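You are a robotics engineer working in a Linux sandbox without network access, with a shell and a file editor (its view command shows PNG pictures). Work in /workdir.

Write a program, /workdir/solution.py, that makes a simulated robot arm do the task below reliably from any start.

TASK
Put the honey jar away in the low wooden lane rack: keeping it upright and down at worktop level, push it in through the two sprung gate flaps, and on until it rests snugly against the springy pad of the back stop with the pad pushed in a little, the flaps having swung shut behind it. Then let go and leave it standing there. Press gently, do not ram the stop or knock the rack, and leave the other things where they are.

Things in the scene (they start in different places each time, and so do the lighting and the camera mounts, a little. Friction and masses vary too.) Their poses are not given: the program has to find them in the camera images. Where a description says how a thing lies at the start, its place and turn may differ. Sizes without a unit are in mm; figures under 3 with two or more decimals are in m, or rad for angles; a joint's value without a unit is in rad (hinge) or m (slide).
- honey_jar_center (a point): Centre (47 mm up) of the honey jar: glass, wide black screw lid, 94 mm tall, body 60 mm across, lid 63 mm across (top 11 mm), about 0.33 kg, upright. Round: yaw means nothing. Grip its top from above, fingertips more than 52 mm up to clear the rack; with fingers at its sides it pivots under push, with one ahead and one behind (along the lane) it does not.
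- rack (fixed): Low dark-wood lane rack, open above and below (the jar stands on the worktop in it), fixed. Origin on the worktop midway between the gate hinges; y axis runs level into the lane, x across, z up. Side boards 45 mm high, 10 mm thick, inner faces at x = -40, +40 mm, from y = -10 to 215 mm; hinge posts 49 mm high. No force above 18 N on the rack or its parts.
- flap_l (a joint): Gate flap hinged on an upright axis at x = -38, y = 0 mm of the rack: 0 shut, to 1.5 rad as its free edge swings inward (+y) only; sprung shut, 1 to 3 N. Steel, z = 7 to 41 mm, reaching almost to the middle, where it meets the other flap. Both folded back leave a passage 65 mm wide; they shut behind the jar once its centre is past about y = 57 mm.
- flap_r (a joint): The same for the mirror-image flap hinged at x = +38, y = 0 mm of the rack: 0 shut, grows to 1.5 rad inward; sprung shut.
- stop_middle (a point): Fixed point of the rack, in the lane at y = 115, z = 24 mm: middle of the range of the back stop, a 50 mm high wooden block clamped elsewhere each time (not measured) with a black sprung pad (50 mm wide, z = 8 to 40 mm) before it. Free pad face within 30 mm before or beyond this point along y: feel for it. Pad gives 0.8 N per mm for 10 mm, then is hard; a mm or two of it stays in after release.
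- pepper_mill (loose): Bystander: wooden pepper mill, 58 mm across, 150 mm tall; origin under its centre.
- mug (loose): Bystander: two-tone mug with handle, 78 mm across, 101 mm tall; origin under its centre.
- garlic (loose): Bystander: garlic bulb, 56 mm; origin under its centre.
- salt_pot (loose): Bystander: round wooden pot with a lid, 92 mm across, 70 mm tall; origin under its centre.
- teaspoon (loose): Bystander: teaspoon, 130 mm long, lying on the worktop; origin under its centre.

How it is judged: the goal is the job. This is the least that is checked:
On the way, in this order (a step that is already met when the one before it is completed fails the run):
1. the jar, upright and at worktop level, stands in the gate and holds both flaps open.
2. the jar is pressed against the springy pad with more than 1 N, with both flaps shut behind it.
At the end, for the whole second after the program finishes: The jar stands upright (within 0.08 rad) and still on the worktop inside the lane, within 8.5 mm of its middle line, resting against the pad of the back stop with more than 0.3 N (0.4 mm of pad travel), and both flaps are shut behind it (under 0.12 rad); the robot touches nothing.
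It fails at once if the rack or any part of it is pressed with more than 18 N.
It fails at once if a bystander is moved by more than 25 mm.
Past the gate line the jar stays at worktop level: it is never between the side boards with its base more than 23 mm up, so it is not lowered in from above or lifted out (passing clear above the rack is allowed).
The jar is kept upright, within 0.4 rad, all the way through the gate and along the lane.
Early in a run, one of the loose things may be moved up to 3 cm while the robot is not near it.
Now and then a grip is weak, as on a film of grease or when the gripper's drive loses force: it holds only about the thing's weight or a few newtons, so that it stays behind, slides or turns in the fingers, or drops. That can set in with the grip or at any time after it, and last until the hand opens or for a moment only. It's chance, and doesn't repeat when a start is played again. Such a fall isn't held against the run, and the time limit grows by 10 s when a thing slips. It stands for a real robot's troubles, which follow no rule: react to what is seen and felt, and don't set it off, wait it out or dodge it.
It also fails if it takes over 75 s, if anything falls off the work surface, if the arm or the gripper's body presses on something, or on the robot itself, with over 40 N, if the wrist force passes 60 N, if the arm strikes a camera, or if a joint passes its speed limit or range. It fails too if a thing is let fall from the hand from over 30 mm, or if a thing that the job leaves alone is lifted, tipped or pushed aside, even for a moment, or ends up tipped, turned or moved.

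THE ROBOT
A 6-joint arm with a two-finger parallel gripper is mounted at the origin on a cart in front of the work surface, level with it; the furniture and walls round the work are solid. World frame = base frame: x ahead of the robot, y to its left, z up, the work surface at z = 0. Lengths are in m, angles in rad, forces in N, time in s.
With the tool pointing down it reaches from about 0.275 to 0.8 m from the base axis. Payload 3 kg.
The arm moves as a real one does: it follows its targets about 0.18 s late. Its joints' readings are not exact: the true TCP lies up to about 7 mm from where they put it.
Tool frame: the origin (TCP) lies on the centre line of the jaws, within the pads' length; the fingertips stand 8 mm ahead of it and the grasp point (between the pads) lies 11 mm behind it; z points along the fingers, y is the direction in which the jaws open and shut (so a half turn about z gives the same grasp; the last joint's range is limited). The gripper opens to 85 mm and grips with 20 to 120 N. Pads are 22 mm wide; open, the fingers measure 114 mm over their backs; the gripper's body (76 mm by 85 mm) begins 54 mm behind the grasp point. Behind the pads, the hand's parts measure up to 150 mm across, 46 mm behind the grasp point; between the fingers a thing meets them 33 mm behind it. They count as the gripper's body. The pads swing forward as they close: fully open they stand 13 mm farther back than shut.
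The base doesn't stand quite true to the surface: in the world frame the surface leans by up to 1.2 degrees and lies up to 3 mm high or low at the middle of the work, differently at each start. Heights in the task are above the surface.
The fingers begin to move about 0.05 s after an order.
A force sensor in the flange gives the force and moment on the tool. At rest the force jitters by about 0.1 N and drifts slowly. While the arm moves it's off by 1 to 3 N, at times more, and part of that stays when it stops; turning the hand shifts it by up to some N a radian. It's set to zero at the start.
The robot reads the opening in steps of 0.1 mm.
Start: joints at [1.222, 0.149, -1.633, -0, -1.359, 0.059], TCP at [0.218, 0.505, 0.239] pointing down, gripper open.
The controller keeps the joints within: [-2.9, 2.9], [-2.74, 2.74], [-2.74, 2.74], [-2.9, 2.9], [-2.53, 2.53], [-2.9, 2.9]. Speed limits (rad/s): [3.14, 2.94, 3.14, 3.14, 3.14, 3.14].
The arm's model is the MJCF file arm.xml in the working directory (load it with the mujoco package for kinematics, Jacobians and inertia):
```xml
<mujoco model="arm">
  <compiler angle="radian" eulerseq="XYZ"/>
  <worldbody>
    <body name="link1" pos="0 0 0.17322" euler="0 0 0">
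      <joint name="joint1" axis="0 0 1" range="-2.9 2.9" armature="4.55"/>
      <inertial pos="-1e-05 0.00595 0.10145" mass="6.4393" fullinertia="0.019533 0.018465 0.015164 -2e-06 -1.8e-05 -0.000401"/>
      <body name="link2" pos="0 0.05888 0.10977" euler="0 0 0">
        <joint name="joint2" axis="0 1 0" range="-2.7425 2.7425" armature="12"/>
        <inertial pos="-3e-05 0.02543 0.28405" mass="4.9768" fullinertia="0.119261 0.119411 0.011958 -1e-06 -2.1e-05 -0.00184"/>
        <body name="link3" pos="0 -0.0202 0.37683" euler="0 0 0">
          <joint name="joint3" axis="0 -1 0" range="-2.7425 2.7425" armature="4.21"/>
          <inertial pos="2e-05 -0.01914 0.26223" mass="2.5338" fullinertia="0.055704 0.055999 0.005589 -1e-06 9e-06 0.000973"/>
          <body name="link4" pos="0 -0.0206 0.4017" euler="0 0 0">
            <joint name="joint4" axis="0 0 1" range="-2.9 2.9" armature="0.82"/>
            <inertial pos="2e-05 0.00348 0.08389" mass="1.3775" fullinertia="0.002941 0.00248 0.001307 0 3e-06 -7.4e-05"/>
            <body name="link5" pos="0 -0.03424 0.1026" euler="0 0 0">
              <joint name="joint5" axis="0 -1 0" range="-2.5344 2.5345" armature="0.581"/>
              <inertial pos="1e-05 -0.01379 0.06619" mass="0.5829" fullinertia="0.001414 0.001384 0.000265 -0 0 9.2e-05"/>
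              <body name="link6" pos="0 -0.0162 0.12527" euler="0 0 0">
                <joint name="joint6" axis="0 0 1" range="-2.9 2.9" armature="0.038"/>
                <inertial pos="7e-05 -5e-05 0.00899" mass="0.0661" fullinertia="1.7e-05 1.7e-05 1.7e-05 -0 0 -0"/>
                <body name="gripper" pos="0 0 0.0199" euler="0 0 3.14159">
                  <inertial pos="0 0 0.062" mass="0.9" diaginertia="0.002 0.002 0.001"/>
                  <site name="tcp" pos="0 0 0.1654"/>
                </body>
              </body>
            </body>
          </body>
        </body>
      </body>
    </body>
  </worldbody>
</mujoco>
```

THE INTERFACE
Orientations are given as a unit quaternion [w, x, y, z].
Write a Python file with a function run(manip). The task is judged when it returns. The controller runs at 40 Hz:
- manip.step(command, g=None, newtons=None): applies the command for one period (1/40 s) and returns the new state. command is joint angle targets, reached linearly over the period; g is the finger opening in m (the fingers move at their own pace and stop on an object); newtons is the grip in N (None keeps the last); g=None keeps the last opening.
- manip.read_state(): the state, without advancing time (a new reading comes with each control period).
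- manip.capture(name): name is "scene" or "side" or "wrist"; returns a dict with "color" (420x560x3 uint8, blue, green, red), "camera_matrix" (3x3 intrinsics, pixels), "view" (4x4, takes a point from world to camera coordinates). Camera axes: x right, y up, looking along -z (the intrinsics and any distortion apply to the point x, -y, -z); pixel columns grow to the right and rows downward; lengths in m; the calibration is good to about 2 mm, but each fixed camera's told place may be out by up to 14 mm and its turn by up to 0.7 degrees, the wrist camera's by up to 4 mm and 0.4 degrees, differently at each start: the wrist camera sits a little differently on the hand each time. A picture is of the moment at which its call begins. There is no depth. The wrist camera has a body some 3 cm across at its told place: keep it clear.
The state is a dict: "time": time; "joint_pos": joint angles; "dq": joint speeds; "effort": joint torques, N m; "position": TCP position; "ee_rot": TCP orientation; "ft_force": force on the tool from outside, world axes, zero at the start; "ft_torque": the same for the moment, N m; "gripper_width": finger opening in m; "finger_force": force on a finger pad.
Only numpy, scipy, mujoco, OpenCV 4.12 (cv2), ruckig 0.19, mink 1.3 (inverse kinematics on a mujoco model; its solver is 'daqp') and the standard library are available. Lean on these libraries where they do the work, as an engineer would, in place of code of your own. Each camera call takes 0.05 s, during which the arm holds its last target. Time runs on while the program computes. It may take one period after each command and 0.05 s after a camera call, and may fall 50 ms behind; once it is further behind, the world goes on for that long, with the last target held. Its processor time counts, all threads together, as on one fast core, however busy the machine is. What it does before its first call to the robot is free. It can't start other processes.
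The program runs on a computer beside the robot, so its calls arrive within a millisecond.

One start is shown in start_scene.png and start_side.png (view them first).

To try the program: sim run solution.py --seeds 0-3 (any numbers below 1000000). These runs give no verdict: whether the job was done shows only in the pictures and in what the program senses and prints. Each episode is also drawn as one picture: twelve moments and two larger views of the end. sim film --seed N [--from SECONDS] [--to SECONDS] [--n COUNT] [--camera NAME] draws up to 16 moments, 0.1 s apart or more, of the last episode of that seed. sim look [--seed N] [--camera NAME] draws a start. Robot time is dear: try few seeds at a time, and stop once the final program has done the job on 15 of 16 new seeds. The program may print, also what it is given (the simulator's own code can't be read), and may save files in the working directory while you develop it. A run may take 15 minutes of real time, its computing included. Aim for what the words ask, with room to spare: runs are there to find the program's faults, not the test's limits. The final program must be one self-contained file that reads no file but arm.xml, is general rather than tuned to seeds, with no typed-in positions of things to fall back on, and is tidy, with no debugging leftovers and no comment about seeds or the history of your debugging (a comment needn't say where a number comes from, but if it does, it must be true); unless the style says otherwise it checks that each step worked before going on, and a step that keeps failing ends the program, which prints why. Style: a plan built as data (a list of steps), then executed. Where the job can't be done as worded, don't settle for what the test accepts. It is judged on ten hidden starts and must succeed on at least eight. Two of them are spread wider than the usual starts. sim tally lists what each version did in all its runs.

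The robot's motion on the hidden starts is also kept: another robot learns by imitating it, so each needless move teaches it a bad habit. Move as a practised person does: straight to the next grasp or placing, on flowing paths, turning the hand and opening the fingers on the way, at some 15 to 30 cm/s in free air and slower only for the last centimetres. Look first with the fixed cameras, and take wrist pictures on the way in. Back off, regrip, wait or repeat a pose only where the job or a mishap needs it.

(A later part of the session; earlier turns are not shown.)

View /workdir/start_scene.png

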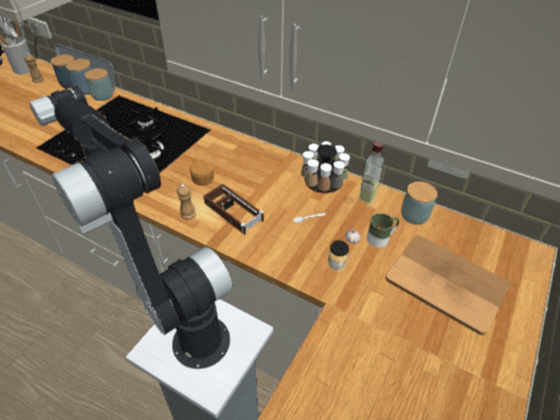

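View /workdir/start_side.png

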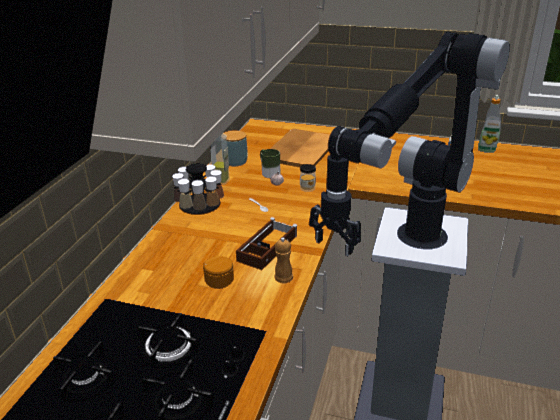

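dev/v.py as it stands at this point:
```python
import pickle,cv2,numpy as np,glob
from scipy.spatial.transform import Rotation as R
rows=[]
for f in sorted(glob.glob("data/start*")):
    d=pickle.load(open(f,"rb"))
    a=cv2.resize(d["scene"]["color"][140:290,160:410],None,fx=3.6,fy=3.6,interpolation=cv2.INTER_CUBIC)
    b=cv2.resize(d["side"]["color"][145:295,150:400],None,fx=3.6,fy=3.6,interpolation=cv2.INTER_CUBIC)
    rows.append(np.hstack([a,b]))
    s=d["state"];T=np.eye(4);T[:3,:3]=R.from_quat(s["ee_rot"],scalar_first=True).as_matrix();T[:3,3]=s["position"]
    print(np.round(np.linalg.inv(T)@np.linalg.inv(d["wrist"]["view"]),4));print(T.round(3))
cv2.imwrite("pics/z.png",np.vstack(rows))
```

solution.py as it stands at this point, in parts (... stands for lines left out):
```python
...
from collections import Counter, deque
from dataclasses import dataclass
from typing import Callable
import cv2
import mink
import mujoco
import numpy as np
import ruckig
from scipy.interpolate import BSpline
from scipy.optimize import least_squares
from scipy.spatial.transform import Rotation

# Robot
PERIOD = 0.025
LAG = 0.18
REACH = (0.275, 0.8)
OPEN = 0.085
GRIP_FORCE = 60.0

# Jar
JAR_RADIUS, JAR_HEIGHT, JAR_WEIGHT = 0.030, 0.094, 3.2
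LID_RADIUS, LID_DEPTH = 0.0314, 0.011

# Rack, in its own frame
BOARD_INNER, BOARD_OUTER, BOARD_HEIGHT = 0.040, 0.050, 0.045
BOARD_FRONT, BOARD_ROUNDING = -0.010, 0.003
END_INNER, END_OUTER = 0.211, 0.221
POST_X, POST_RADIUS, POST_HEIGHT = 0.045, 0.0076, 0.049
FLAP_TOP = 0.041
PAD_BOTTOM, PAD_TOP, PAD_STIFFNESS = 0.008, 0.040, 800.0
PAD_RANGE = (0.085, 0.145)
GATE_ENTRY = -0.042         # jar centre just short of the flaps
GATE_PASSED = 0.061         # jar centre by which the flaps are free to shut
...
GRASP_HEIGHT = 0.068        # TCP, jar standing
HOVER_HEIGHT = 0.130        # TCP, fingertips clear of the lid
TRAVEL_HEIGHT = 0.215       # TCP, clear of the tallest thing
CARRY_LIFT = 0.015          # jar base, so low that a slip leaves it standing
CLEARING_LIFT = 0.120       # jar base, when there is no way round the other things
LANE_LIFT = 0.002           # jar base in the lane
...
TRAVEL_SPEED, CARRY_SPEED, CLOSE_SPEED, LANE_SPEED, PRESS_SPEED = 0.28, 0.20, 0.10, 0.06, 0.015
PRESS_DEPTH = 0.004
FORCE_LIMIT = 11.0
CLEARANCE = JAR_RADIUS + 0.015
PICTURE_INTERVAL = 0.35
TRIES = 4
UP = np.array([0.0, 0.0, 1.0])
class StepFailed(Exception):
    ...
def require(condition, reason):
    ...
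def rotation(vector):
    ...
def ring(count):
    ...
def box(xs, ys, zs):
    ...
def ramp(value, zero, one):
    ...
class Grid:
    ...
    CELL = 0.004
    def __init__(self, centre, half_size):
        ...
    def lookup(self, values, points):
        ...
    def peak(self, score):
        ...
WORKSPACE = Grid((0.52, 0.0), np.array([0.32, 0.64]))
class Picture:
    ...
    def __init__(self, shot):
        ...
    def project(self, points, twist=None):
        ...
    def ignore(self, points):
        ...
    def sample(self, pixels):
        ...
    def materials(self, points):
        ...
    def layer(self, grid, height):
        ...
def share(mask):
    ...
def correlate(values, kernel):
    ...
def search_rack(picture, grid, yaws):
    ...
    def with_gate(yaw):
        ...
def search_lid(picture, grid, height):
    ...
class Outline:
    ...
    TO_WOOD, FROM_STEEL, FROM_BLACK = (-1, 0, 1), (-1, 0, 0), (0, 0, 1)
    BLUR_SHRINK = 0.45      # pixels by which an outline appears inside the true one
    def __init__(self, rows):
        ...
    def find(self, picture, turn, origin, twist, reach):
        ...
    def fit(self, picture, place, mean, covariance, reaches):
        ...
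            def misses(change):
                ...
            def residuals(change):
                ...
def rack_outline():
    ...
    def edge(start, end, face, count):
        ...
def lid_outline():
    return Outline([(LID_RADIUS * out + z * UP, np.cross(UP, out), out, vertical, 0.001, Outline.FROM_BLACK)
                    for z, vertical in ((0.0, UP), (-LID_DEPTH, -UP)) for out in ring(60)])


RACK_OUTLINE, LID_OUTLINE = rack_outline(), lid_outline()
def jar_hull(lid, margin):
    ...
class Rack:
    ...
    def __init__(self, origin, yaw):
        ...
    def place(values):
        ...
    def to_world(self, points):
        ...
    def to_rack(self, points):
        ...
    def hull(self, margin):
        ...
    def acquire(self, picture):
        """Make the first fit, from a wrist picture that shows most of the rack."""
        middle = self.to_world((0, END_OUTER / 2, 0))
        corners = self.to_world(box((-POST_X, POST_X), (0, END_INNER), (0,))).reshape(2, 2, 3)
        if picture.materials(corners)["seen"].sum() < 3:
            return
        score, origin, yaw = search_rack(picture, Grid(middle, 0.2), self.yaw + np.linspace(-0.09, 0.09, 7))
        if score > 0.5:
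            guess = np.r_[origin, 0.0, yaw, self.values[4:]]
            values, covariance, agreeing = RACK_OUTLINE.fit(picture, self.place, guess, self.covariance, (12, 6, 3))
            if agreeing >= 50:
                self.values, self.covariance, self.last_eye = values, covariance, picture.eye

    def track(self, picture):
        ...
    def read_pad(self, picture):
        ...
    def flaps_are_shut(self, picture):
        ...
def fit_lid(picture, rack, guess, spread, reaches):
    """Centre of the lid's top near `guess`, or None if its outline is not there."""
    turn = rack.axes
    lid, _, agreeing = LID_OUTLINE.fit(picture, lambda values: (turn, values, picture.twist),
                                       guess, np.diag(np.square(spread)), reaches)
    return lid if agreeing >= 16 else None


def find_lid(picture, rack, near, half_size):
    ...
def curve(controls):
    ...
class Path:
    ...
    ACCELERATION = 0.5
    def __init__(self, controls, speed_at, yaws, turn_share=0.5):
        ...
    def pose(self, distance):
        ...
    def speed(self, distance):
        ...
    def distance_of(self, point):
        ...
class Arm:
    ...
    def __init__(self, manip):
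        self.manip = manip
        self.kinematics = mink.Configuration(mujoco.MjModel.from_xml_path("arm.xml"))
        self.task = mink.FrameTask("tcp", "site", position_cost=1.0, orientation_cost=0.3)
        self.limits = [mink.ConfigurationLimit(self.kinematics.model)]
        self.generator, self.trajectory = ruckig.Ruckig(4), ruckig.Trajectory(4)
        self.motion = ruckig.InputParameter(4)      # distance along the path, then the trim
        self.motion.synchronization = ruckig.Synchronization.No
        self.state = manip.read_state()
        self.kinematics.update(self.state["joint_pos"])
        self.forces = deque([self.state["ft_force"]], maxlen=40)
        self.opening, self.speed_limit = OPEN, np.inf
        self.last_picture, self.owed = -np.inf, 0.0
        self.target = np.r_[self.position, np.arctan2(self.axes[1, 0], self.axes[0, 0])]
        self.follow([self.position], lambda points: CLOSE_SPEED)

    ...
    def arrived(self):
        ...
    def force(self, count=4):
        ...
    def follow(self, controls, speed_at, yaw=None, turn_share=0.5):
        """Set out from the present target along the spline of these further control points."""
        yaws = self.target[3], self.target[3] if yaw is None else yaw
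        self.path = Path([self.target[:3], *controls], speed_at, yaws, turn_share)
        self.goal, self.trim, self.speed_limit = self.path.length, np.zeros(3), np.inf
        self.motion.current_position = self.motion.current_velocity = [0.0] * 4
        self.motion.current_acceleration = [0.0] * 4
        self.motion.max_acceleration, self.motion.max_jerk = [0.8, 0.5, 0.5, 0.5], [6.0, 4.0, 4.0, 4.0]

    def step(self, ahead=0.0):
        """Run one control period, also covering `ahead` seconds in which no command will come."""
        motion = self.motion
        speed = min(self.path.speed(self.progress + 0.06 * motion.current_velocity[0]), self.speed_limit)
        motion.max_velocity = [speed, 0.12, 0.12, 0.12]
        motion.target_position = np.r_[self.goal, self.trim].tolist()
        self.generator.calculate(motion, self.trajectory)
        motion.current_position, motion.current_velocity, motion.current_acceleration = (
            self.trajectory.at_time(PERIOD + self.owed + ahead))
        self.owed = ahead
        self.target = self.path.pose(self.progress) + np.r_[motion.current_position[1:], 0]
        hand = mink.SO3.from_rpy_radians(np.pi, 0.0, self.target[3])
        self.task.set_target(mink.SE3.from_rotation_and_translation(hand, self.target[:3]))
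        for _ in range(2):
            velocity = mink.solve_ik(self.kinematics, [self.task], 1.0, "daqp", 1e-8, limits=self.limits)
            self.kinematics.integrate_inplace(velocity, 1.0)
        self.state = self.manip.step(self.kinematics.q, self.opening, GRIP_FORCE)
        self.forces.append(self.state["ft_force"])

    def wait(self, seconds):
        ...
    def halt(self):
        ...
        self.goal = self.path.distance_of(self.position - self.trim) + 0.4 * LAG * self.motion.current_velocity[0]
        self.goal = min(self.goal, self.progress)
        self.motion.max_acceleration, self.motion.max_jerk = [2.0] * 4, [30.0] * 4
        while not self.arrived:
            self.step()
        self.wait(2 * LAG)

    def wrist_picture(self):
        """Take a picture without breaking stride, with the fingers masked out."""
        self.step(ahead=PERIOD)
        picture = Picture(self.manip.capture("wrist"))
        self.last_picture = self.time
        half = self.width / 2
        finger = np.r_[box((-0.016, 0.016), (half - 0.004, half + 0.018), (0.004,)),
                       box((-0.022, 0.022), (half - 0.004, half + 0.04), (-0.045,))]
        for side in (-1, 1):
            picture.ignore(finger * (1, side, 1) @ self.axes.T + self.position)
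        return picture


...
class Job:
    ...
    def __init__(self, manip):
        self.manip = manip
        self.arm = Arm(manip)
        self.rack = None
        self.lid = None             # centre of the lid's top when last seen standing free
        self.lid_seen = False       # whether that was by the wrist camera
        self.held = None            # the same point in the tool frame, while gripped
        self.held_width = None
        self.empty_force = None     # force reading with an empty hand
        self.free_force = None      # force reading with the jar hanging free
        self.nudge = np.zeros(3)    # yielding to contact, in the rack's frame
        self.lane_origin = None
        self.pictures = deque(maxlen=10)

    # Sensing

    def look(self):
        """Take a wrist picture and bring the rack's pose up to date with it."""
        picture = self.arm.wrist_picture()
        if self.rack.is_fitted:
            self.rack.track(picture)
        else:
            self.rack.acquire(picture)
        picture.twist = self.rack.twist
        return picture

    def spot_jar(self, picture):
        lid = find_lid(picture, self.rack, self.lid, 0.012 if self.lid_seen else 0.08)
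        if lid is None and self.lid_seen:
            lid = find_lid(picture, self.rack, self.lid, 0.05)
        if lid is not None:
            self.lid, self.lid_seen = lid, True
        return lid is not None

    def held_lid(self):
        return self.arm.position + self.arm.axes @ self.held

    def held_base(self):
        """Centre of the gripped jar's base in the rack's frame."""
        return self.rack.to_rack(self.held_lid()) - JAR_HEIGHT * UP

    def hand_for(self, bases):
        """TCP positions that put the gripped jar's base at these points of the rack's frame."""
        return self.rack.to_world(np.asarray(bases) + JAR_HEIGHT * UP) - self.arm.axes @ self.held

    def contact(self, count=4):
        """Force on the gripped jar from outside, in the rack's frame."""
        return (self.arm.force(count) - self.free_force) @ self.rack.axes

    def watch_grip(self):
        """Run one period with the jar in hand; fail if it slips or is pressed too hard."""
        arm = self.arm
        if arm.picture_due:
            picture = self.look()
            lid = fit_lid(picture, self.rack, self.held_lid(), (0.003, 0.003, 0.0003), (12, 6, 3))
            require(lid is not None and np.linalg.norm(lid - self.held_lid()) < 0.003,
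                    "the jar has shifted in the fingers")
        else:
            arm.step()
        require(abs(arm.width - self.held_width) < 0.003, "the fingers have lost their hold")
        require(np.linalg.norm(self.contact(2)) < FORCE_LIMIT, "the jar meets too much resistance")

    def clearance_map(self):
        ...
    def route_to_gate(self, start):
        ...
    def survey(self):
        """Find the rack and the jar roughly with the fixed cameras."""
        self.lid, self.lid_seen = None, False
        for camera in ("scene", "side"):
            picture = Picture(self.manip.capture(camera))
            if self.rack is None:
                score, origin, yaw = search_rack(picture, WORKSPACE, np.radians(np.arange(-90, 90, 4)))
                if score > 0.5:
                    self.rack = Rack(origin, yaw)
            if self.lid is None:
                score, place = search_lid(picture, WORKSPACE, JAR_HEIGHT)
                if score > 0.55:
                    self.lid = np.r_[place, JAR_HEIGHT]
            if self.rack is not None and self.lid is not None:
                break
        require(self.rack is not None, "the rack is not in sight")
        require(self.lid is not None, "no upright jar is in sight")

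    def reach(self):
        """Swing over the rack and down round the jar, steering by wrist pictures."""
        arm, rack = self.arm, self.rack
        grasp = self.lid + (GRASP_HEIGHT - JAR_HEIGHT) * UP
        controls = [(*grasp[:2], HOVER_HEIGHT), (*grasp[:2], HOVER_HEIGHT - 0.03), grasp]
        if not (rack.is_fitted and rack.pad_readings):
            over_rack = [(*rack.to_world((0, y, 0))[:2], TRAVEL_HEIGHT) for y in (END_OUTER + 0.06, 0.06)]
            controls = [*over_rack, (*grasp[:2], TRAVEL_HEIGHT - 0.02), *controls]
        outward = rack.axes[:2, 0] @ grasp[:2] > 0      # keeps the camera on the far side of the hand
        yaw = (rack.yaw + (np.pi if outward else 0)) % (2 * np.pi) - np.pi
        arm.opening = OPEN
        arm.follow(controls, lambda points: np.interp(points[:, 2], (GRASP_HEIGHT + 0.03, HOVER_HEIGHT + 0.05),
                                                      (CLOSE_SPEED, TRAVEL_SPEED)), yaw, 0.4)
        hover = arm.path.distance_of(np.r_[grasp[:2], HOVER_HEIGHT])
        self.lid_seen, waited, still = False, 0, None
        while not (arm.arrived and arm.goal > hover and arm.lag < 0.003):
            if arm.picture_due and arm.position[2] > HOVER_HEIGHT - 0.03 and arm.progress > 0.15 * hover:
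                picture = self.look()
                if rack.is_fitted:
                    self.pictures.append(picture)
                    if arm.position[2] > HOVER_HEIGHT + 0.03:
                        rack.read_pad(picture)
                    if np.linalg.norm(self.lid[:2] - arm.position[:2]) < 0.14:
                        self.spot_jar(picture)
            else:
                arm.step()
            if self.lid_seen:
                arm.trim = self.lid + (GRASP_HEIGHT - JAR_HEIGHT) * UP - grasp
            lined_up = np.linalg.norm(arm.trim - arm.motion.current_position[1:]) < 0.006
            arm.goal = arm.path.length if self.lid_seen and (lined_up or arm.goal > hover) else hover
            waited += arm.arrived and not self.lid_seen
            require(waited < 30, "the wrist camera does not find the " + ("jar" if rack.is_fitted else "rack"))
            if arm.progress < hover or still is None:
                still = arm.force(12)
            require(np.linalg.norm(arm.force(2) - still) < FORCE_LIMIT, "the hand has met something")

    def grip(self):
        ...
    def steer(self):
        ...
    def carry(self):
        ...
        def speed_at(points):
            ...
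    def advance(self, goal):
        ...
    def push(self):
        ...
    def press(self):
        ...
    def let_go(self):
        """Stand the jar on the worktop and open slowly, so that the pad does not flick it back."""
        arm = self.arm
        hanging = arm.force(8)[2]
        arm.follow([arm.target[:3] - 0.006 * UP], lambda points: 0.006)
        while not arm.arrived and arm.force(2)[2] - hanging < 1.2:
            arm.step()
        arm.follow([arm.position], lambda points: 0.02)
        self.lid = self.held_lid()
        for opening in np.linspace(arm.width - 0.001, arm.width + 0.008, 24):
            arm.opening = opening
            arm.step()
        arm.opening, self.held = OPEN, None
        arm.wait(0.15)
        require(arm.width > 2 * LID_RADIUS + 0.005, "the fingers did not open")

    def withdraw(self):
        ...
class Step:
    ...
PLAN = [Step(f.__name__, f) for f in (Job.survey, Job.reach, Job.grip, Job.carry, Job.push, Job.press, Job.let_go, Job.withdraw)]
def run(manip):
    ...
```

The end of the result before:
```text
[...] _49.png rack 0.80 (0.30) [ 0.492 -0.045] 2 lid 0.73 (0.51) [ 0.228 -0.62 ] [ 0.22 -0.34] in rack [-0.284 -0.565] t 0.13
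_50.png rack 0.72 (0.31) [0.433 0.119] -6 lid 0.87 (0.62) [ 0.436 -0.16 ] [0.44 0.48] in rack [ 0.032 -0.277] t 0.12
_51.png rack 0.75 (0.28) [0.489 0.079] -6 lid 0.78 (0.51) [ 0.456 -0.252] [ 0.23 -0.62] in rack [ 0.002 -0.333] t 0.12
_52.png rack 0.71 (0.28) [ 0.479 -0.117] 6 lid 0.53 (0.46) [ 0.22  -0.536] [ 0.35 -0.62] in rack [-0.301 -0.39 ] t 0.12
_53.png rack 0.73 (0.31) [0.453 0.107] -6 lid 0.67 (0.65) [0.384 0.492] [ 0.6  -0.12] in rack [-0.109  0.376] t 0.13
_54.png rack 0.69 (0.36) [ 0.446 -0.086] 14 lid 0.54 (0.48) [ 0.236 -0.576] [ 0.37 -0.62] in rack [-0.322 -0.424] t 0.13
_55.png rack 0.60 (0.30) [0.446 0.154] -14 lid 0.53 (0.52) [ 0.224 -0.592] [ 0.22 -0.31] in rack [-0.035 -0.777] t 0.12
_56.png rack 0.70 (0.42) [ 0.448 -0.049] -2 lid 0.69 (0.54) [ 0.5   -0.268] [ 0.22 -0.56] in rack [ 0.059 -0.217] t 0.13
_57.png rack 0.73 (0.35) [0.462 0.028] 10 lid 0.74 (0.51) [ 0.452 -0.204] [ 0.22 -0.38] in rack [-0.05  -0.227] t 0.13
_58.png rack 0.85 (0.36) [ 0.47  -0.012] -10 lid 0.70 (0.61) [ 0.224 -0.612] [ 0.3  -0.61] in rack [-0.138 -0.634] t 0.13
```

```bash
cd /workdir; sed -i 's/np.arange(-90, 90, 4)))\n//; s/                if score > 0.55:/                if score > 0.75:/; s/                if score > 0.5:/                if score > 0.55:/' solution.py
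cat > dev/tail.py <<'E'

# ---- dev logging
import pickle as _pk, traceback as _tb, time as _tm
_run=run
class _M:
    def __init__(s,m): s.m=m;s.log=[];s.pics=[];s.job=None;s.name=""
    def read_state(s): return s.m.read_state()
    def info(s):
        j=s.job;d=dict(name=s.name)
        if j is None or not hasattr(j,"pictures"): return d
        d.update(target=j.arm.target.copy(),lid=None if j.lid is None else j.lid.copy(),held=None if j.held is None else j.held.copy(),nudge=j.nudge.copy())
        if j.rack is not None: d.update(rack=j.rack.values.copy(),pads=list(j.rack.pad_readings))
        if j.held is not None and j.free_force is not None: d.update(base=j.held_base(),contact=j.contact(1))
        return d
    def step(s,q,g=None,n=None):
        if "_fault" in globals(): q,g,n=_fault(s,q,g,n)
        i=s.info();st=s.m.step(q,g,n);s.log.append(dict(st,g=g,**i));return st
    def capture(s,n):
        st=s.m.read_state();c=s.m.capture(n);s.pics.append(dict(c,cam=n,state=st,**s.info()));return c
def run(manip):
    global PLAN
    import dataclasses
    m=_M(manip);init=Job.__init__
    def _i(self,mm): m.job=self;init(self,mm)
    Job.__init__=_i
    def wrap(st):
        def f(job):
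            m.name=st.name;m.marks.append("%s@%.2f"%(st.name,m.m.read_state()["time"]));return st.act(job)
        return dataclasses.replace(st,act=f)
    m.marks=[];PLAN=type(PLAN)(wrap(s) for s in PLAN)
    try: _run(m)
    except Exception: print(_tb.format_exc())
    name="data/run_%s.pkl"%(str(abs(m.pics[0]["view"][0,3]))[4:9])
    print(name," ".join(m.marks))
    _pk.dump((m.log,m.pics),open(name,"wb"))
E
cat > dev/go.sh <<'E'
cat solution.py $2 dev/tail.py > dev/logged.py; sim run dev/logged.py --seeds $1
E
sh dev/go.sh 1
```

```text
seed 1: ran (6.16 s, 0.08 s of it while the program computed)
  peaks (forces smoothed over 0.04 s; joint_speed as a share of its limit): {'wrist_N': 28.47, 'joint_speed': 0.23}
  printed:
    grip the lid is not between the fingers
    data/run_91041.pkl survey@0.00 reach@0.13 grip@4.01
seed 1 drawn, picture: /workdir/pics/film_4_1.png
1 run
```

```bash
cd /workdir; cat > dev/show.py <<'E'
import sys,pickle,cv2,numpy as np
sys.path.insert(0,"/workdir");import solution as S
from scipy.spatial.transform import Rotation as R
np.set_printoptions(precision=1,suppress=True,linewidth=220,floatmode="fixed")
log,pics=pickle.load(open("data/run_%s.pkl"%sys.argv[1],"rb"));t0,t1,k=float(sys.argv[2]),float(sys.argv[3]),int(sys.argv[4])
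for l in [l for l in log if t0<=l["time"]<=t1][::k]:
    print("%.2f %-7s"%(l["time"],l["name"][:7]),l["position"]*1e3,"w%.1f ff%.0f"%(l["gripper_width"]*1e3,l["finger_force"]),*((l["base"]*1e3,"c",l["contact"],"n",l["nudge"][[0,2]]*1e3) if "base" in l else ("err",(l["position"]-l["target"][:3])*1e3,l["ft_force"])))
ims=[]
for p in pics:
    t=p["state"]["time"]
    if p["cam"]!="wrist" or not t0<=t<=t1: continue
    n=next((l for l in log if l["time"]>t+.06),log[-1]);r=n["rack"];P=S.Picture(p);P.twist=r[6:];im=p["color"].copy()
    print("pic %.2f"%t,r*1e3,"lid",n["lid"]*1e3,"held",None if n["held"] is None else n["held"]*1e3,np.array(n["pads"][-1:])*1e3)
    A,o,_=S.Rack.place(r)
    for q in P.project(S.RACK_OUTLINE.core@A.T+o)[::2]: cv2.circle(im,tuple(np.clip(np.round(q),-9,999).astype(int)),1,(0,255,0),-1)
    lid=n["lid"] if n["held"] is None else p["state"]["position"]+R.from_quat(p["state"]["ee_rot"],scalar_first=True).apply(n["held"])
    for q in P.project(S.LID_OUTLINE.core@A.T+lid)[::2]: cv2.circle(im,tuple(np.clip(np.round(q),-9,999).astype(int)),1,(255,0,255),-1)
    cv2.putText(im,"%.2f"%t,(5,20),0,.7,(255,255,255),2);ims.append(cv2.resize(im,None,fx=.85,fy=.85,interpolation=cv2.INTER_AREA))
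if ims:
  while len(ims)%4: ims.append(ims[0]*0)
  cv2.imwrite("pics/z.png",np.vstack([np.hstack(ims[i:i+4]) for i in range(0,len(ims),4)]))
E
python dev/show.py 91041 0 3.4 6 | grep -v pic;python dev/show.py 91041 3.4 9 1 | grep -v pic; python dev/show.py 91041 0 9 999
```

View /workdir/pics/z.png

```text
0.16 reach   [218.0 504.7 238.8] w85.4 ff0 err [-0.0  0.0  0.0] [ 0.0  0.1 -0.1]
0.31 reach   [218.0 504.7 238.7] w85.0 ff0 err [-4.2  3.1  0.5] [ 0.0  0.2 -0.1]
0.46 reach   [220.9 503.3 238.7] w85.0 ff0 err [-18.8  14.9   2.4] [-1.2  0.8  0.1]
0.61 reach   [237.3 491.0 236.4] w85.0 ff0 err [-32.1  26.2   3.4] [-0.7  1.4 -0.5]
0.76 reach   [264.9 468.9 233.5] w85.0 ff0 err [-36.2  31.5   3.9] [-0.7  1.0 -1.6]
0.96 reach   [306.5 433.1 229.1] w85.0 ff0 err [-34.7  34.6   3.9] [-0.3 -0.4 -0.9]
1.11 reach   [336.4 404.2 226.0] w85.0 ff0 err [-32.6  36.9   3.7] [-3.3  0.1 -0.6]
1.31 reach   [373.9 361.9 222.0] w85.0 ff0 err [-28.2  39.7   3.2] [-4.0  0.2  1.5]
1.46 reach   [398.2 328.6 219.4] w85.0 ff0 err [-24.4  42.9   2.8] [-3.1  1.2 -1.1]
1.66 reach   [426.0 279.0 216.4] w85.0 ff0 err [-17.1  45.2   2.0] [-4.2  0.3 -0.9]
1.81 reach   [440.9 240.9 214.8] w85.0 ff0 err [-11.8  48.0   1.7] [-4.8  1.1  0.9]
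2.01 reach   [454.2 185.6 213.0] w85.0 ff0 err [-5.9 48.2  1.7] [-3.9 -0.7 -0.6]
2.16 reach   [459.9 144.9 211.7] w85.0 ff0 err [-4.2 49.2  2.5] [-3.4  0.7 -0.8]
2.31 reach   [464.2 103.0 210.0] w85.0 ff0 err [-3.3 56.0  4.1] [-3.2 -0.0  0.9]
2.51 reach   [468.4  47.5 206.2] w85.0 ff0 err [-1.4 49.2  5.9] [-4.6  1.2  0.6]
2.66 reach   [470.9   5.7 203.1] w85.0 ff0 err [-0.2 47.8 10.6] [-4.0 -0.1  1.3]
2.86 reach   [473.2 -46.1 195.7] w85.0 ff0 err [-0.7 33.5 19.5] [-3.8 -0.1 -0.4]
3.01 reach   [474.9 -74.7 182.4] w85.0 ff0 err [-8.2 26.4 22.0] [-5.3 -0.2  0.5]
3.21 reach   [ 481.9 -101.4  157.1] w85.0 ff0 err [-6.4  8.2 28.8] [-3.4 -1.2 -0.9]
3.36 reach   [ 490.3 -109.0  135.8] w85.0 ff0 err [ 2.2  0.7 34.0] [-5.2 -0.7  0.4]
3.41 reach   [ 491.7 -109.8  127.6] w85.0 ff0 err [ 3.6 -0.1 31.7] [-3.3 -1.0  0.8]
3.43 reach   [ 491.8 -109.9  123.2] w85.0 ff0 err [ 3.7 -0.3 31.4] [-3.7 -0.8  0.9]
3.51 reach   [ 491.5 -110.1  110.8] w85.0 ff0 err [ 3.5 -0.5 21.8] [-5.3 -0.3  0.0]
3.53 reach   [ 491.3 -110.1  107.2] w85.0 ff0 err [ 3.4 -0.5 19.4] [-5.9 -0.5 -0.6]
3.56 reach   [ 491.0 -110.1  103.9] w85.0 ff0 err [ 3.3 -0.5 17.4] [-4.7 -0.8 -0.7]
3.58 reach   [ 490.7 -110.0  101.0] w85.0 ff0 err [ 3.0 -0.5 15.7] [-4.7 -0.7 -1.2]
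3.61 reach   [ 490.3 -110.0   98.4] w85.0 ff0 err [ 2.7 -0.4 14.5] [-4.2 -0.4 -1.0]
3.63 reach   [ 490.0 -109.9   96.1] w85.0 ff0 err [ 2.4 -0.4 13.9] [-4.0 -0.6 -0.9]
3.66 reach   [ 489.7 -109.9   94.0] w85.0 ff0 err [ 2.1 -0.3 13.7] [-4.6 -0.6 -0.6]
3.68 reach   [ 489.5 -109.9   92.1] w85.0 ff0 err [ 1.9 -0.3 13.9] [-4.6 -0.5 -0.7]
3.71 reach   [ 489.3 -109.8   90.3] w85.0 ff0 err [ 1.7 -0.2 14.4] [-4.2 -0.4 -0.2]
3.73 reach   [ 489.2 -109.8   88.5] w85.0 ff0 err [ 1.5 -0.2 14.8] [-4.2 -0.3 -0.0]
3.76 reach   [ 489.1 -109.8   86.7] w85.0 ff0 err [ 1.4 -0.2 15.1] [-4.0 -0.3 -0.2]
3.78 reach   [ 489.0 -109.8   84.9] w85.0 ff0 err [ 1.4 -0.2 15.2] [-4.1  0.0  0.6]
3.81 reach   [ 489.0 -109.8   82.9] w85.0 ff0 err [ 1.3 -0.2 14.9] [-4.4 -0.6  0.3]
3.83 reach   [ 488.9 -109.8   80.9] w85.0 ff0 err [ 1.3 -0.2 14.1] [-4.4 -0.4  0.0]
3.86 reach   [ 488.8 -109.8   78.8] w85.0 ff0 err [ 1.2 -0.2 12.9] [-4.5 -0.4  0.1]
3.88 reach   [ 488.7 -109.7   76.6] w85.0 ff0 err [ 1.1 -0.1 11.2] [-4.4 -0.7  0.2]
3.91 reach   [ 488.5 -109.7   74.5] w85.0 ff0 err [ 0.9 -0.1  9.3] [-5.1 -0.5  0.1]
3.93 reach   [ 488.4 -109.7   72.5] w85.0 ff0 err [ 0.7 -0.1  7.4] [-5.0 -0.4 -0.9]
3.96 reach   [ 488.1 -109.6   70.8] w85.0 ff0 err [ 0.5 -0.1  5.7] [-4.9 -0.4 -0.9]
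3.98 reach   [ 487.9 -109.6   69.2] w85.0 ff0 err [ 0.3 -0.0  4.1] [-4.7 -0.2 -0.3]
4.01 reach   [ 487.7 -109.6   68.0] w85.0 ff0 err [0.1 0.0 2.9] [-4.7 -0.0 -0.7]
4.03 grip    [ 487.6 -109.6   67.0] w85.0 ff0 err [-0.1  0.0  1.9] [-4.5 -0.2 -0.4]
4.06 grip    [ 487.5 -109.5   66.3] w85.0 ff0 err [-0.2  0.0  1.3] [-4.1 -0.2 -0.1]
4.08 grip    [ 487.4 -109.5   65.9] w85.0 ff0 err [-0.2  0.1  0.8] [-4.4 -0.4 -0.0]
4.11 grip    [ 487.5 -109.5   65.6] w85.0 ff0 err [-0.2  0.1  0.5] [-3.9 -0.2 -0.2]
4.13 grip    [ 487.5 -109.6   65.5] w82.7 ff0 err [-0.1  0.0  0.4] [-4.2 -0.4 -0.3]
4.16 grip    [ 487.6 -109.6   65.4] w79.4 ff0 err [-0.0  0.0  0.3] [-4.3 -0.4  0.2]
4.18 grip    [ 487.7 -109.6   65.4] w76.1 ff0 err [0.1 0.0 0.3] [-4.3 -0.5  0.2]
4.21 grip    [ 487.8 -109.6   65.4] w72.8 ff0 err [ 0.1 -0.0  0.3] [-4.2 -0.6 -0.0]
4.23 grip    [ 487.8 -109.6   65.4] w69.3 ff0 err [0.2 0.0 0.3] [-4.2 -0.8  0.2]
4.26 grip    [ 488.0 -109.7   65.5] w65.8 ff0 err [ 0.3 -0.1  0.4] [-3.7 -2.3  1.7]
4.28 grip    [ 487.9 -109.6   65.5] w62.2 ff31 err [0.3 0.0 0.4] [-9.1 10.4 26.5]
4.31 grip    [ 488.3 -109.7   65.7] w61.6 ff64 err [ 0.6 -0.1  0.6] [-1.4  2.2 32.4]
4.33 grip    [ 488.3 -109.7   65.7] w61.6 ff64 err [ 0.7 -0.1  0.6] [-4.6  1.6 29.1]
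4.36 grip    [ 488.3 -109.7   65.7] w61.6 ff64 err [ 0.7 -0.1  0.6] [-4.6  1.6 28.5]
4.38 grip    [ 488.3 -109.7   65.7] w61.6 ff64 err [ 0.7 -0.1  0.6] [-4.5  1.7 28.5]
4.41 grip    [ 488.3 -109.7   65.7] w61.6 ff64 err [ 0.7 -0.1  0.6] [-4.7  1.7 28.7]
4.48 grip    [ 488.3 -109.7   65.7] w61.6 ff64 err [ 0.7 -0.1  0.1] [-4.7  1.7 28.5]
4.51 grip    [ 488.3 -109.7   65.7] w61.6 ff64 err [ 0.7 -0.1 -0.3] [-4.6  1.7 28.4]
4.53 grip    [ 488.3 -109.7   65.7] w61.6 ff64 err [ 0.7 -0.1 -0.4] [-4.7  1.8 28.4]
4.56 grip    [ 488.3 -109.7   65.7] w61.6 ff64 err [ 0.7 -0.1 -0.4] [-4.7  1.8 28.4]
4.58 grip    [ 488.3 -109.7   65.7] w61.6 ff64 err [ 0.7 -0.1 -0.4] [-4.6  1.8 28.6]
4.61 grip    [ 488.3 -109.7   65.7] w61.6 ff64 err [ 0.7 -0.1 -0.4] [-4.7  1.8 28.2]
4.63 grip    [ 488.3 -109.7   65.7] w61.6 ff64 err [ 0.7 -0.1 -0.4] [-4.5  1.9 28.3]
4.66 grip    [ 488.3 -109.7   65.7] w61.6 ff64 err [ 0.7 -0.1 -0.4] [-4.6  1.6 28.2]
4.68 grip    [ 488.3 -109.7   65.7] w61.6 ff64 err [ 0.7 -0.1 -0.4] [-4.5  2.0 28.4]
4.71 grip    [ 488.3 -109.7   65.7] w61.6 ff64 err [ 0.7 -0.1 -0.4] [-4.6  1.4 28.4]
4.73 grip    [ 488.3 -109.7   65.7] w61.6 ff64 err [ 0.7 -0.1 -0.4] [-4.7  1.6 28.4]
4.76 grip    [ 488.3 -109.7   65.7] w61.6 ff64 err [ 0.7 -0.1 -0.4] [-4.4  1.6 28.4]
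4.78 grip    [ 488.3 -109.7   65.7] w61.6 ff64 err [ 0.7 -0.1 -0.4] [-4.6  1.8 28.2]
4.81 grip    [ 488.3 -109.7   65.7] w61.6 ff64 err [ 0.7 -0.1 -0.4] [-4.7  1.7 28.4]
4.83 grip    [ 488.3 -109.7   65.7] w61.6 ff64 err [ 0.7 -0.1 -0.4] [-4.7  1.7 28.5]
4.86 grip    [ 488.3 -109.7   65.7] w61.6 ff64 err [ 0.7 -0.1 -0.4] [-4.7  1.8 28.4]
0.16 reach   [218.0 504.7 238.8] w85.4 ff0 err [-0.0  0.0  0.0] [ 0.0  0.1 -0.1]
pic 0.81 [478.3  72.1   0.0 174.5   0.0   0.0   0.0   0.0   0.0] lid [472.0 -96.0  94.0] held None []
pic 1.18 [478.3  72.1   0.0 174.5   0.0   0.0   0.0   0.0   0.0] lid [472.0 -96.0  94.0] held None []
pic 1.56 [478.3  72.1   0.0 174.5   0.0   0.0   0.0   0.0   0.0] lid [472.0 -96.0  94.0] held None []
pic 1.93 [473.1  64.3  -1.9 179.5  -2.7  16.6  -3.5  -0.2  -0.2] lid [472.0 -96.0  94.0] held None [104.3]
pic 2.31 [472.1  64.0  -1.7 174.0  -3.1  18.9  -4.1  -0.3  -5.2] lid [472.0 -96.0  94.0] held None [104.5]
pic 2.68 [471.7  64.0  -1.7 172.2  -2.9  19.2  -4.1   0.1  -6.8] lid [ 488.6 -109.6   91.8] held None [104.8]
pic 3.06 [471.4  64.1  -1.7 171.7  -2.7  19.1  -3.6   0.5  -7.4] lid [ 488.1 -109.6   91.2] held None [104.8]
pic 3.43 [471.4  64.1  -1.7 171.7  -2.7  19.1  -3.6   0.5  -7.4] lid [ 487.6 -109.6   91.1] held None [104.8]
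pic 4.41 [471.4  64.1  -1.7 171.7  -2.7  19.1  -3.6   0.5  -7.4] lid [ 487.6 -109.6   91.1] held [  0.1   0.1 -24.7] [104.8]
```

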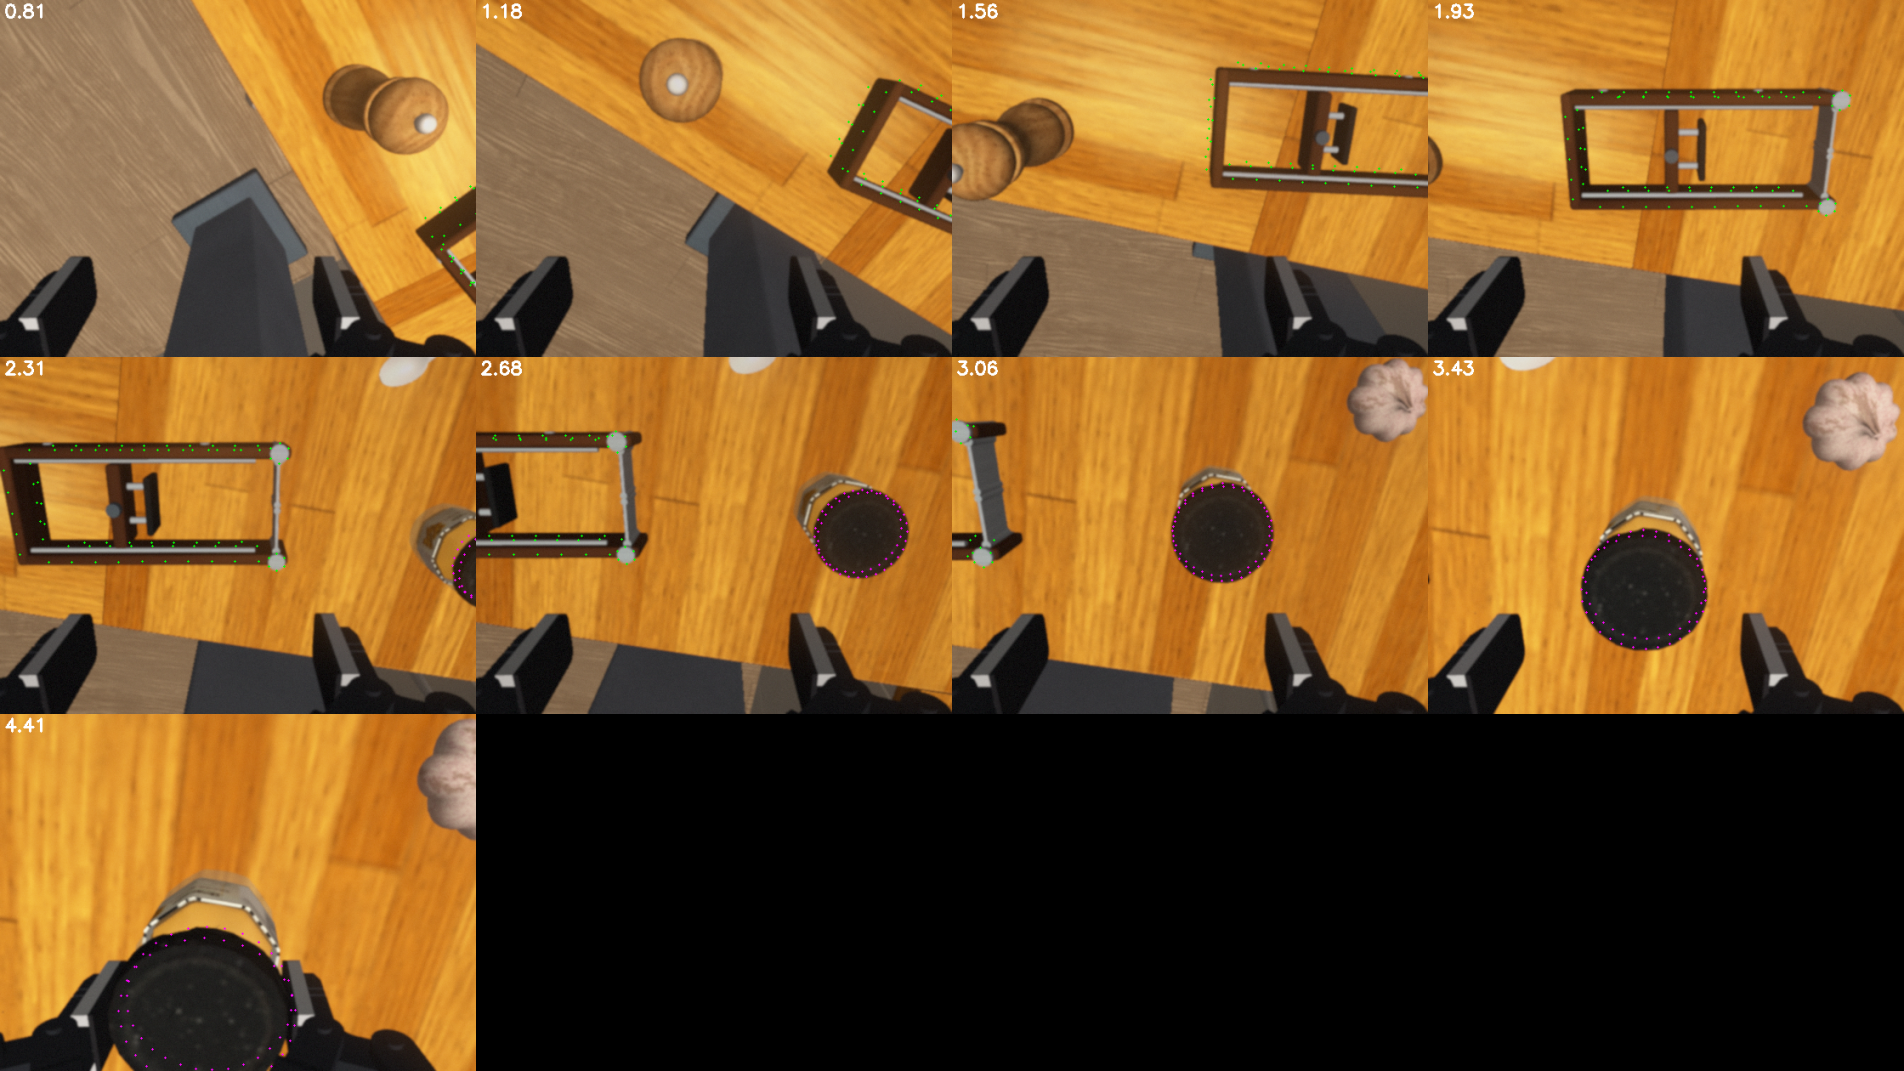

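```bash
cd /workdir; python - <<'E'
s=open("solution.py").read()
def rep(a,b,n=1):
    global s
    assert s.count(a)>=1,a
    s=s.replace(a,b)
rep("GRIP_FORCE = 60.0\n","FINGER_HALF_WIDTH, OPEN_TIP = 0.011, -0.005     # tool x of the pads' sides, tool z of the open tips\nLIGHT_GRIP, FIRM_GRIP = 20.0, 50.0\n")
rep("for out in ring(60)])\n\n\nRACK_OUTLINE, LID_OUTLINE = rack_outline(), lid_outline()",'''for out in ring(90)])


def fingertip_outline():
    """The inner and the camera-side edges of the open fingertips, in the tool frame."""
    rows = []
    for side in (-1, 1):
        rows += [((x, side * OPEN / 2, OPEN_TIP), (1, 0, 0), (0, -side, 0), UP, 0.0, Outline.FROM_BLACK)
                 for x in np.linspace(-0.007, 0.007, 6)]
        rows += [((FINGER_HALF_WIDTH, side * (OPEN / 2 + y), OPEN_TIP), (0, 1, 0), (1, 0, 0), UP, 0.0,
                  Outline.FROM_BLACK) for y in np.linspace(0.002, 0.005, 3)]
    return Outline(rows)


RACK_OUTLINE, LID_OUTLINE, FINGERTIP_OUTLINE = rack_outline(), lid_outline(), fingertip_outline()''')
rep('''        self.opening, self.speed_limit = OPEN, np.inf
''','''        self.opening, self.grip_force = OPEN, LIGHT_GRIP
''')
rep("self.opening, GRIP_FORCE)","self.opening, self.grip_force)")
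rep("[6.0, 4.0, 4.0, 4.0]","[12.0, 4.0, 4.0, 4.0]")
a=s.index("    def wrist_picture");b=s.index("# ---",a)
s=s[:a]+'''    def wrist_picture(self):
        """Take a picture without breaking stride."""
        self.step(ahead=PERIOD)
        self.last_picture = self.time
        return Picture(self.manip.capture("wrist"))


'''+s[b:]
rep('''        self.pictures = deque(maxlen=10)
''','''        self.lane_direction = None
        self.jaws = np.zeros(3)     # where the wrist camera sees the TCP, in the tool frame
        self.jaws_seen = False
        self.pictures = deque(maxlen=10)
''')
a=s.index("    def look(self)");b=s.index("    def spot_jar")
s=s[:a]+'''    def look(self):
        """Take a wrist picture, mask the fingers out and bring the rack's pose up to date."""
        arm, rack = self.arm, self.rack
        picture = arm.wrist_picture()
        if rack.is_fitted and self.held is None and abs(arm.width - OPEN) < 0.0003:
            self.spot_jaws(picture)
        half, margin = arm.width / 2, 0.001 if self.jaws_seen else 0.005
        finger = np.r_[box((-0.011 - margin, 0.011 + margin), (half - margin, half + 0.014), (0.002,)),
                       box((-0.02, 0.02), (half - margin, half + 0.04), (-0.045,))]
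        for side in (-1, 1):
            picture.ignore((finger * (1, side, 1) + self.jaws) @ arm.axes.T + arm.position)
        if self.held is not None:
            picture.usable, whole = picture.usable.copy(), picture.usable
            picture.ignore(jar_hull(self.held_lid(), 0.002))
        if rack.is_fitted:
            rack.track(picture)
        else:
            rack.acquire(picture)
        if self.held is not None:
            picture.usable = whole
        picture.twist = rack.twist
        return picture

    def spot_jaws(self, picture):
        """Measure the wrist camera's offset on the hand from the open fingertips."""
        axes, position = self.arm.axes, self.arm.position
        jaws, _, agreeing = FINGERTIP_OUTLINE.fit(
            picture, lambda values: (axes, position + axes @ values, self.rack.twist),
            self.jaws, np.eye(3) * 0.003 ** 2, (5, 3) if self.jaws_seen else (20, 8, 3))
        if agreeing >= 15:
            self.jaws, self.jaws_seen = jaws, True

'''+s[b:]
a=s.index("    def reach(self)");b=s.index("    def steer")
s=s[:a]+'''    def grasp_position(self):
        return self.lid + (GRASP_HEIGHT - JAR_HEIGHT) * UP - self.arm.axes @ self.jaws

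    def reach(self):
        """Swing over the rack and down round the jar, steering by wrist pictures."""
        arm, rack = self.arm, self.rack
        grasp = self.grasp_position()
        controls = [(*grasp[:2], HOVER_HEIGHT), (*grasp[:2], HOVER_HEIGHT - 0.03), grasp]
        if not rack.pad_readings:
            over_rack = [(*rack.to_world((0, y, 0))[:2], TRAVEL_HEIGHT) for y in (END_OUTER + 0.06, 0.06)]
            controls = [*over_rack, (*grasp[:2], TRAVEL_HEIGHT - 0.02), *controls]
        elif arm.position[2] < HOVER_HEIGHT - 0.02:
            controls = [grasp]
        outward = rack.axes[:2, 0] @ grasp[:2] > 0      # keeps the camera on the far side of the hand
        yaw = (rack.yaw + (np.pi if outward else 0)) % (2 * np.pi) - np.pi
        arm.opening = OPEN
        arm.follow(controls, lambda points: np.interp(points[:, 2], (GRASP_HEIGHT + 0.02, HOVER_HEIGHT + 0.06),
                                                      (CLOSE_SPEED, TRAVEL_SPEED)), yaw, 0.4)
        hover = arm.path.distance_of(np.r_[grasp[:2], HOVER_HEIGHT])
        descending, waited, untouched = len(controls) == 1, 0.0, arm.force(12)
        while not (descending and arm.arrived and arm.lag < 0.008):
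            arm.goal = arm.path.length if descending else hover
            in_view = rack.is_fitted or np.linalg.norm(rack.to_rack(arm.position)[:2] - (0, 0.11)) < 0.14
            if arm.picture_due and in_view and arm.position[2] > HOVER_HEIGHT - 0.02:
                self.look_ahead()
            else:
                arm.step()
            if self.lid_seen:
                arm.trim = self.grasp_position() - grasp
                descending |= np.linalg.norm(arm.trim - arm.motion.current_position[1:]) < 0.006 and (
                    arm.progress > hover - 0.06)
            waited += PERIOD * (arm.arrived and not self.lid_seen)
            require(waited < 0.8, "the wrist camera does not find the " + ("jar" if rack.is_fitted else "rack"))
            if arm.position[2] > HOVER_HEIGHT:
                untouched = arm.force(12)
            require(np.linalg.norm(arm.force(2) - untouched) < FORCE_LIMIT, "the hand has met something")
        require(rack.pad_readings, "the back stop was not seen")

    def look_ahead(self):
        picture = self.look()
        if self.rack.is_fitted:
            self.pictures.append(picture)
            if self.held_width is None:
                self.rack.read_pad(picture)
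            if np.linalg.norm(self.lid[:2] - self.arm.position[:2]) < 0.14:
                self.spot_jar(picture)

    def grip(self):
        """Close lightly, rising as the pads swing forward so as not to bear on the worktop."""
        arm = self.arm
        arm.opening, arm.grip_force = 2 * LID_RADIUS + 0.005, LIGHT_GRIP
        arm.wait(0.2)
        if self.empty_force is None or self.rack.to_rack(self.lid)[1] < GATE_ENTRY:
            self.empty_force = arm.force()
        arm.follow([arm.target[:3] + 0.002 * UP], lambda points: 0.008)
        while arm.state["finger_force"] < 0.3 * LIGHT_GRIP and arm.opening > 2 * LID_RADIUS - 0.012:
            arm.opening -= 0.025 * PERIOD
            arm.step()
        self.held = arm.axes.T @ (self.lid - arm.position)
        arm.opening, arm.grip_force = 0.0, FIRM_GRIP
        arm.wait(0.1)
        require(abs(arm.width - 2 * LID_RADIUS) < 0.005, "the fingers did not close on the lid")
        self.held[1] = self.jaws[1]
        lid = fit_lid(self.look(), self.rack, self.held_lid(), (0.001, 0.001, 0.0005), (9, 3))
        require(lid is not None, "the lid is not between the fingers")
        self.held, self.held_width = arm.axes.T @ (lid - arm.position), arm.width
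        self.free_force = self.empty_force - JAR_WEIGHT * UP

'''+s[b:]
rep("(0.003, 0.003, 0.0003), (12, 6, 3))","(0.003, 0.003, 0.0003), (9, 3))")
rep("return lid if agreeing >= 16","return lid if agreeing >= 12")
rep("        arm.follow([arm.target[:3] - 0.006 * UP], lambda points: 0.006)","        arm.grip_force = LIGHT_GRIP\n        arm.follow([arm.target[:3] - 0.006 * UP], lambda points: 0.005)")
open("solution.py","w").write(s)
E
cat > dev/jaws.py <<'E'
import sys,pickle,numpy as np
sys.path.insert(0,"/workdir");import solution as S
from scipy.spatial.transform import Rotation as R
log,pics=pickle.load(open("data/run_%s.pkl"%sys.argv[1],"rb"))
for p in pics:
    if p["cam"]!="wrist" or p["state"]["gripper_width"]<.084: continue
    A=R.from_quat(p["state"]["ee_rot"],scalar_first=True).as_matrix();o=p["state"]["position"]
    j,_,n=S.FINGERTIP_OUTLINE.fit(S.Picture(p),lambda v:(A,o+A@v,log[-1]["rack"][6:]),np.zeros(3),np.eye(3)*9e-6,(20,8,3));print((j*1e3).round(1),n)
E
python dev/jaws.py 91041
```

```text
[-2.2 -2.9 -1.1] 18
[-1.4 -2.5 -2. ] 9
[-1.6 -2.5 -2.1] 11
[-2.2 -2.9 -1.1] 15
[-2.3 -2.9 -1.1] 18
[-2.3 -2.9 -1.1] 18
[-2.3 -2.9 -1. ] 18
[-2.3 -2.9 -1.2] 18
```

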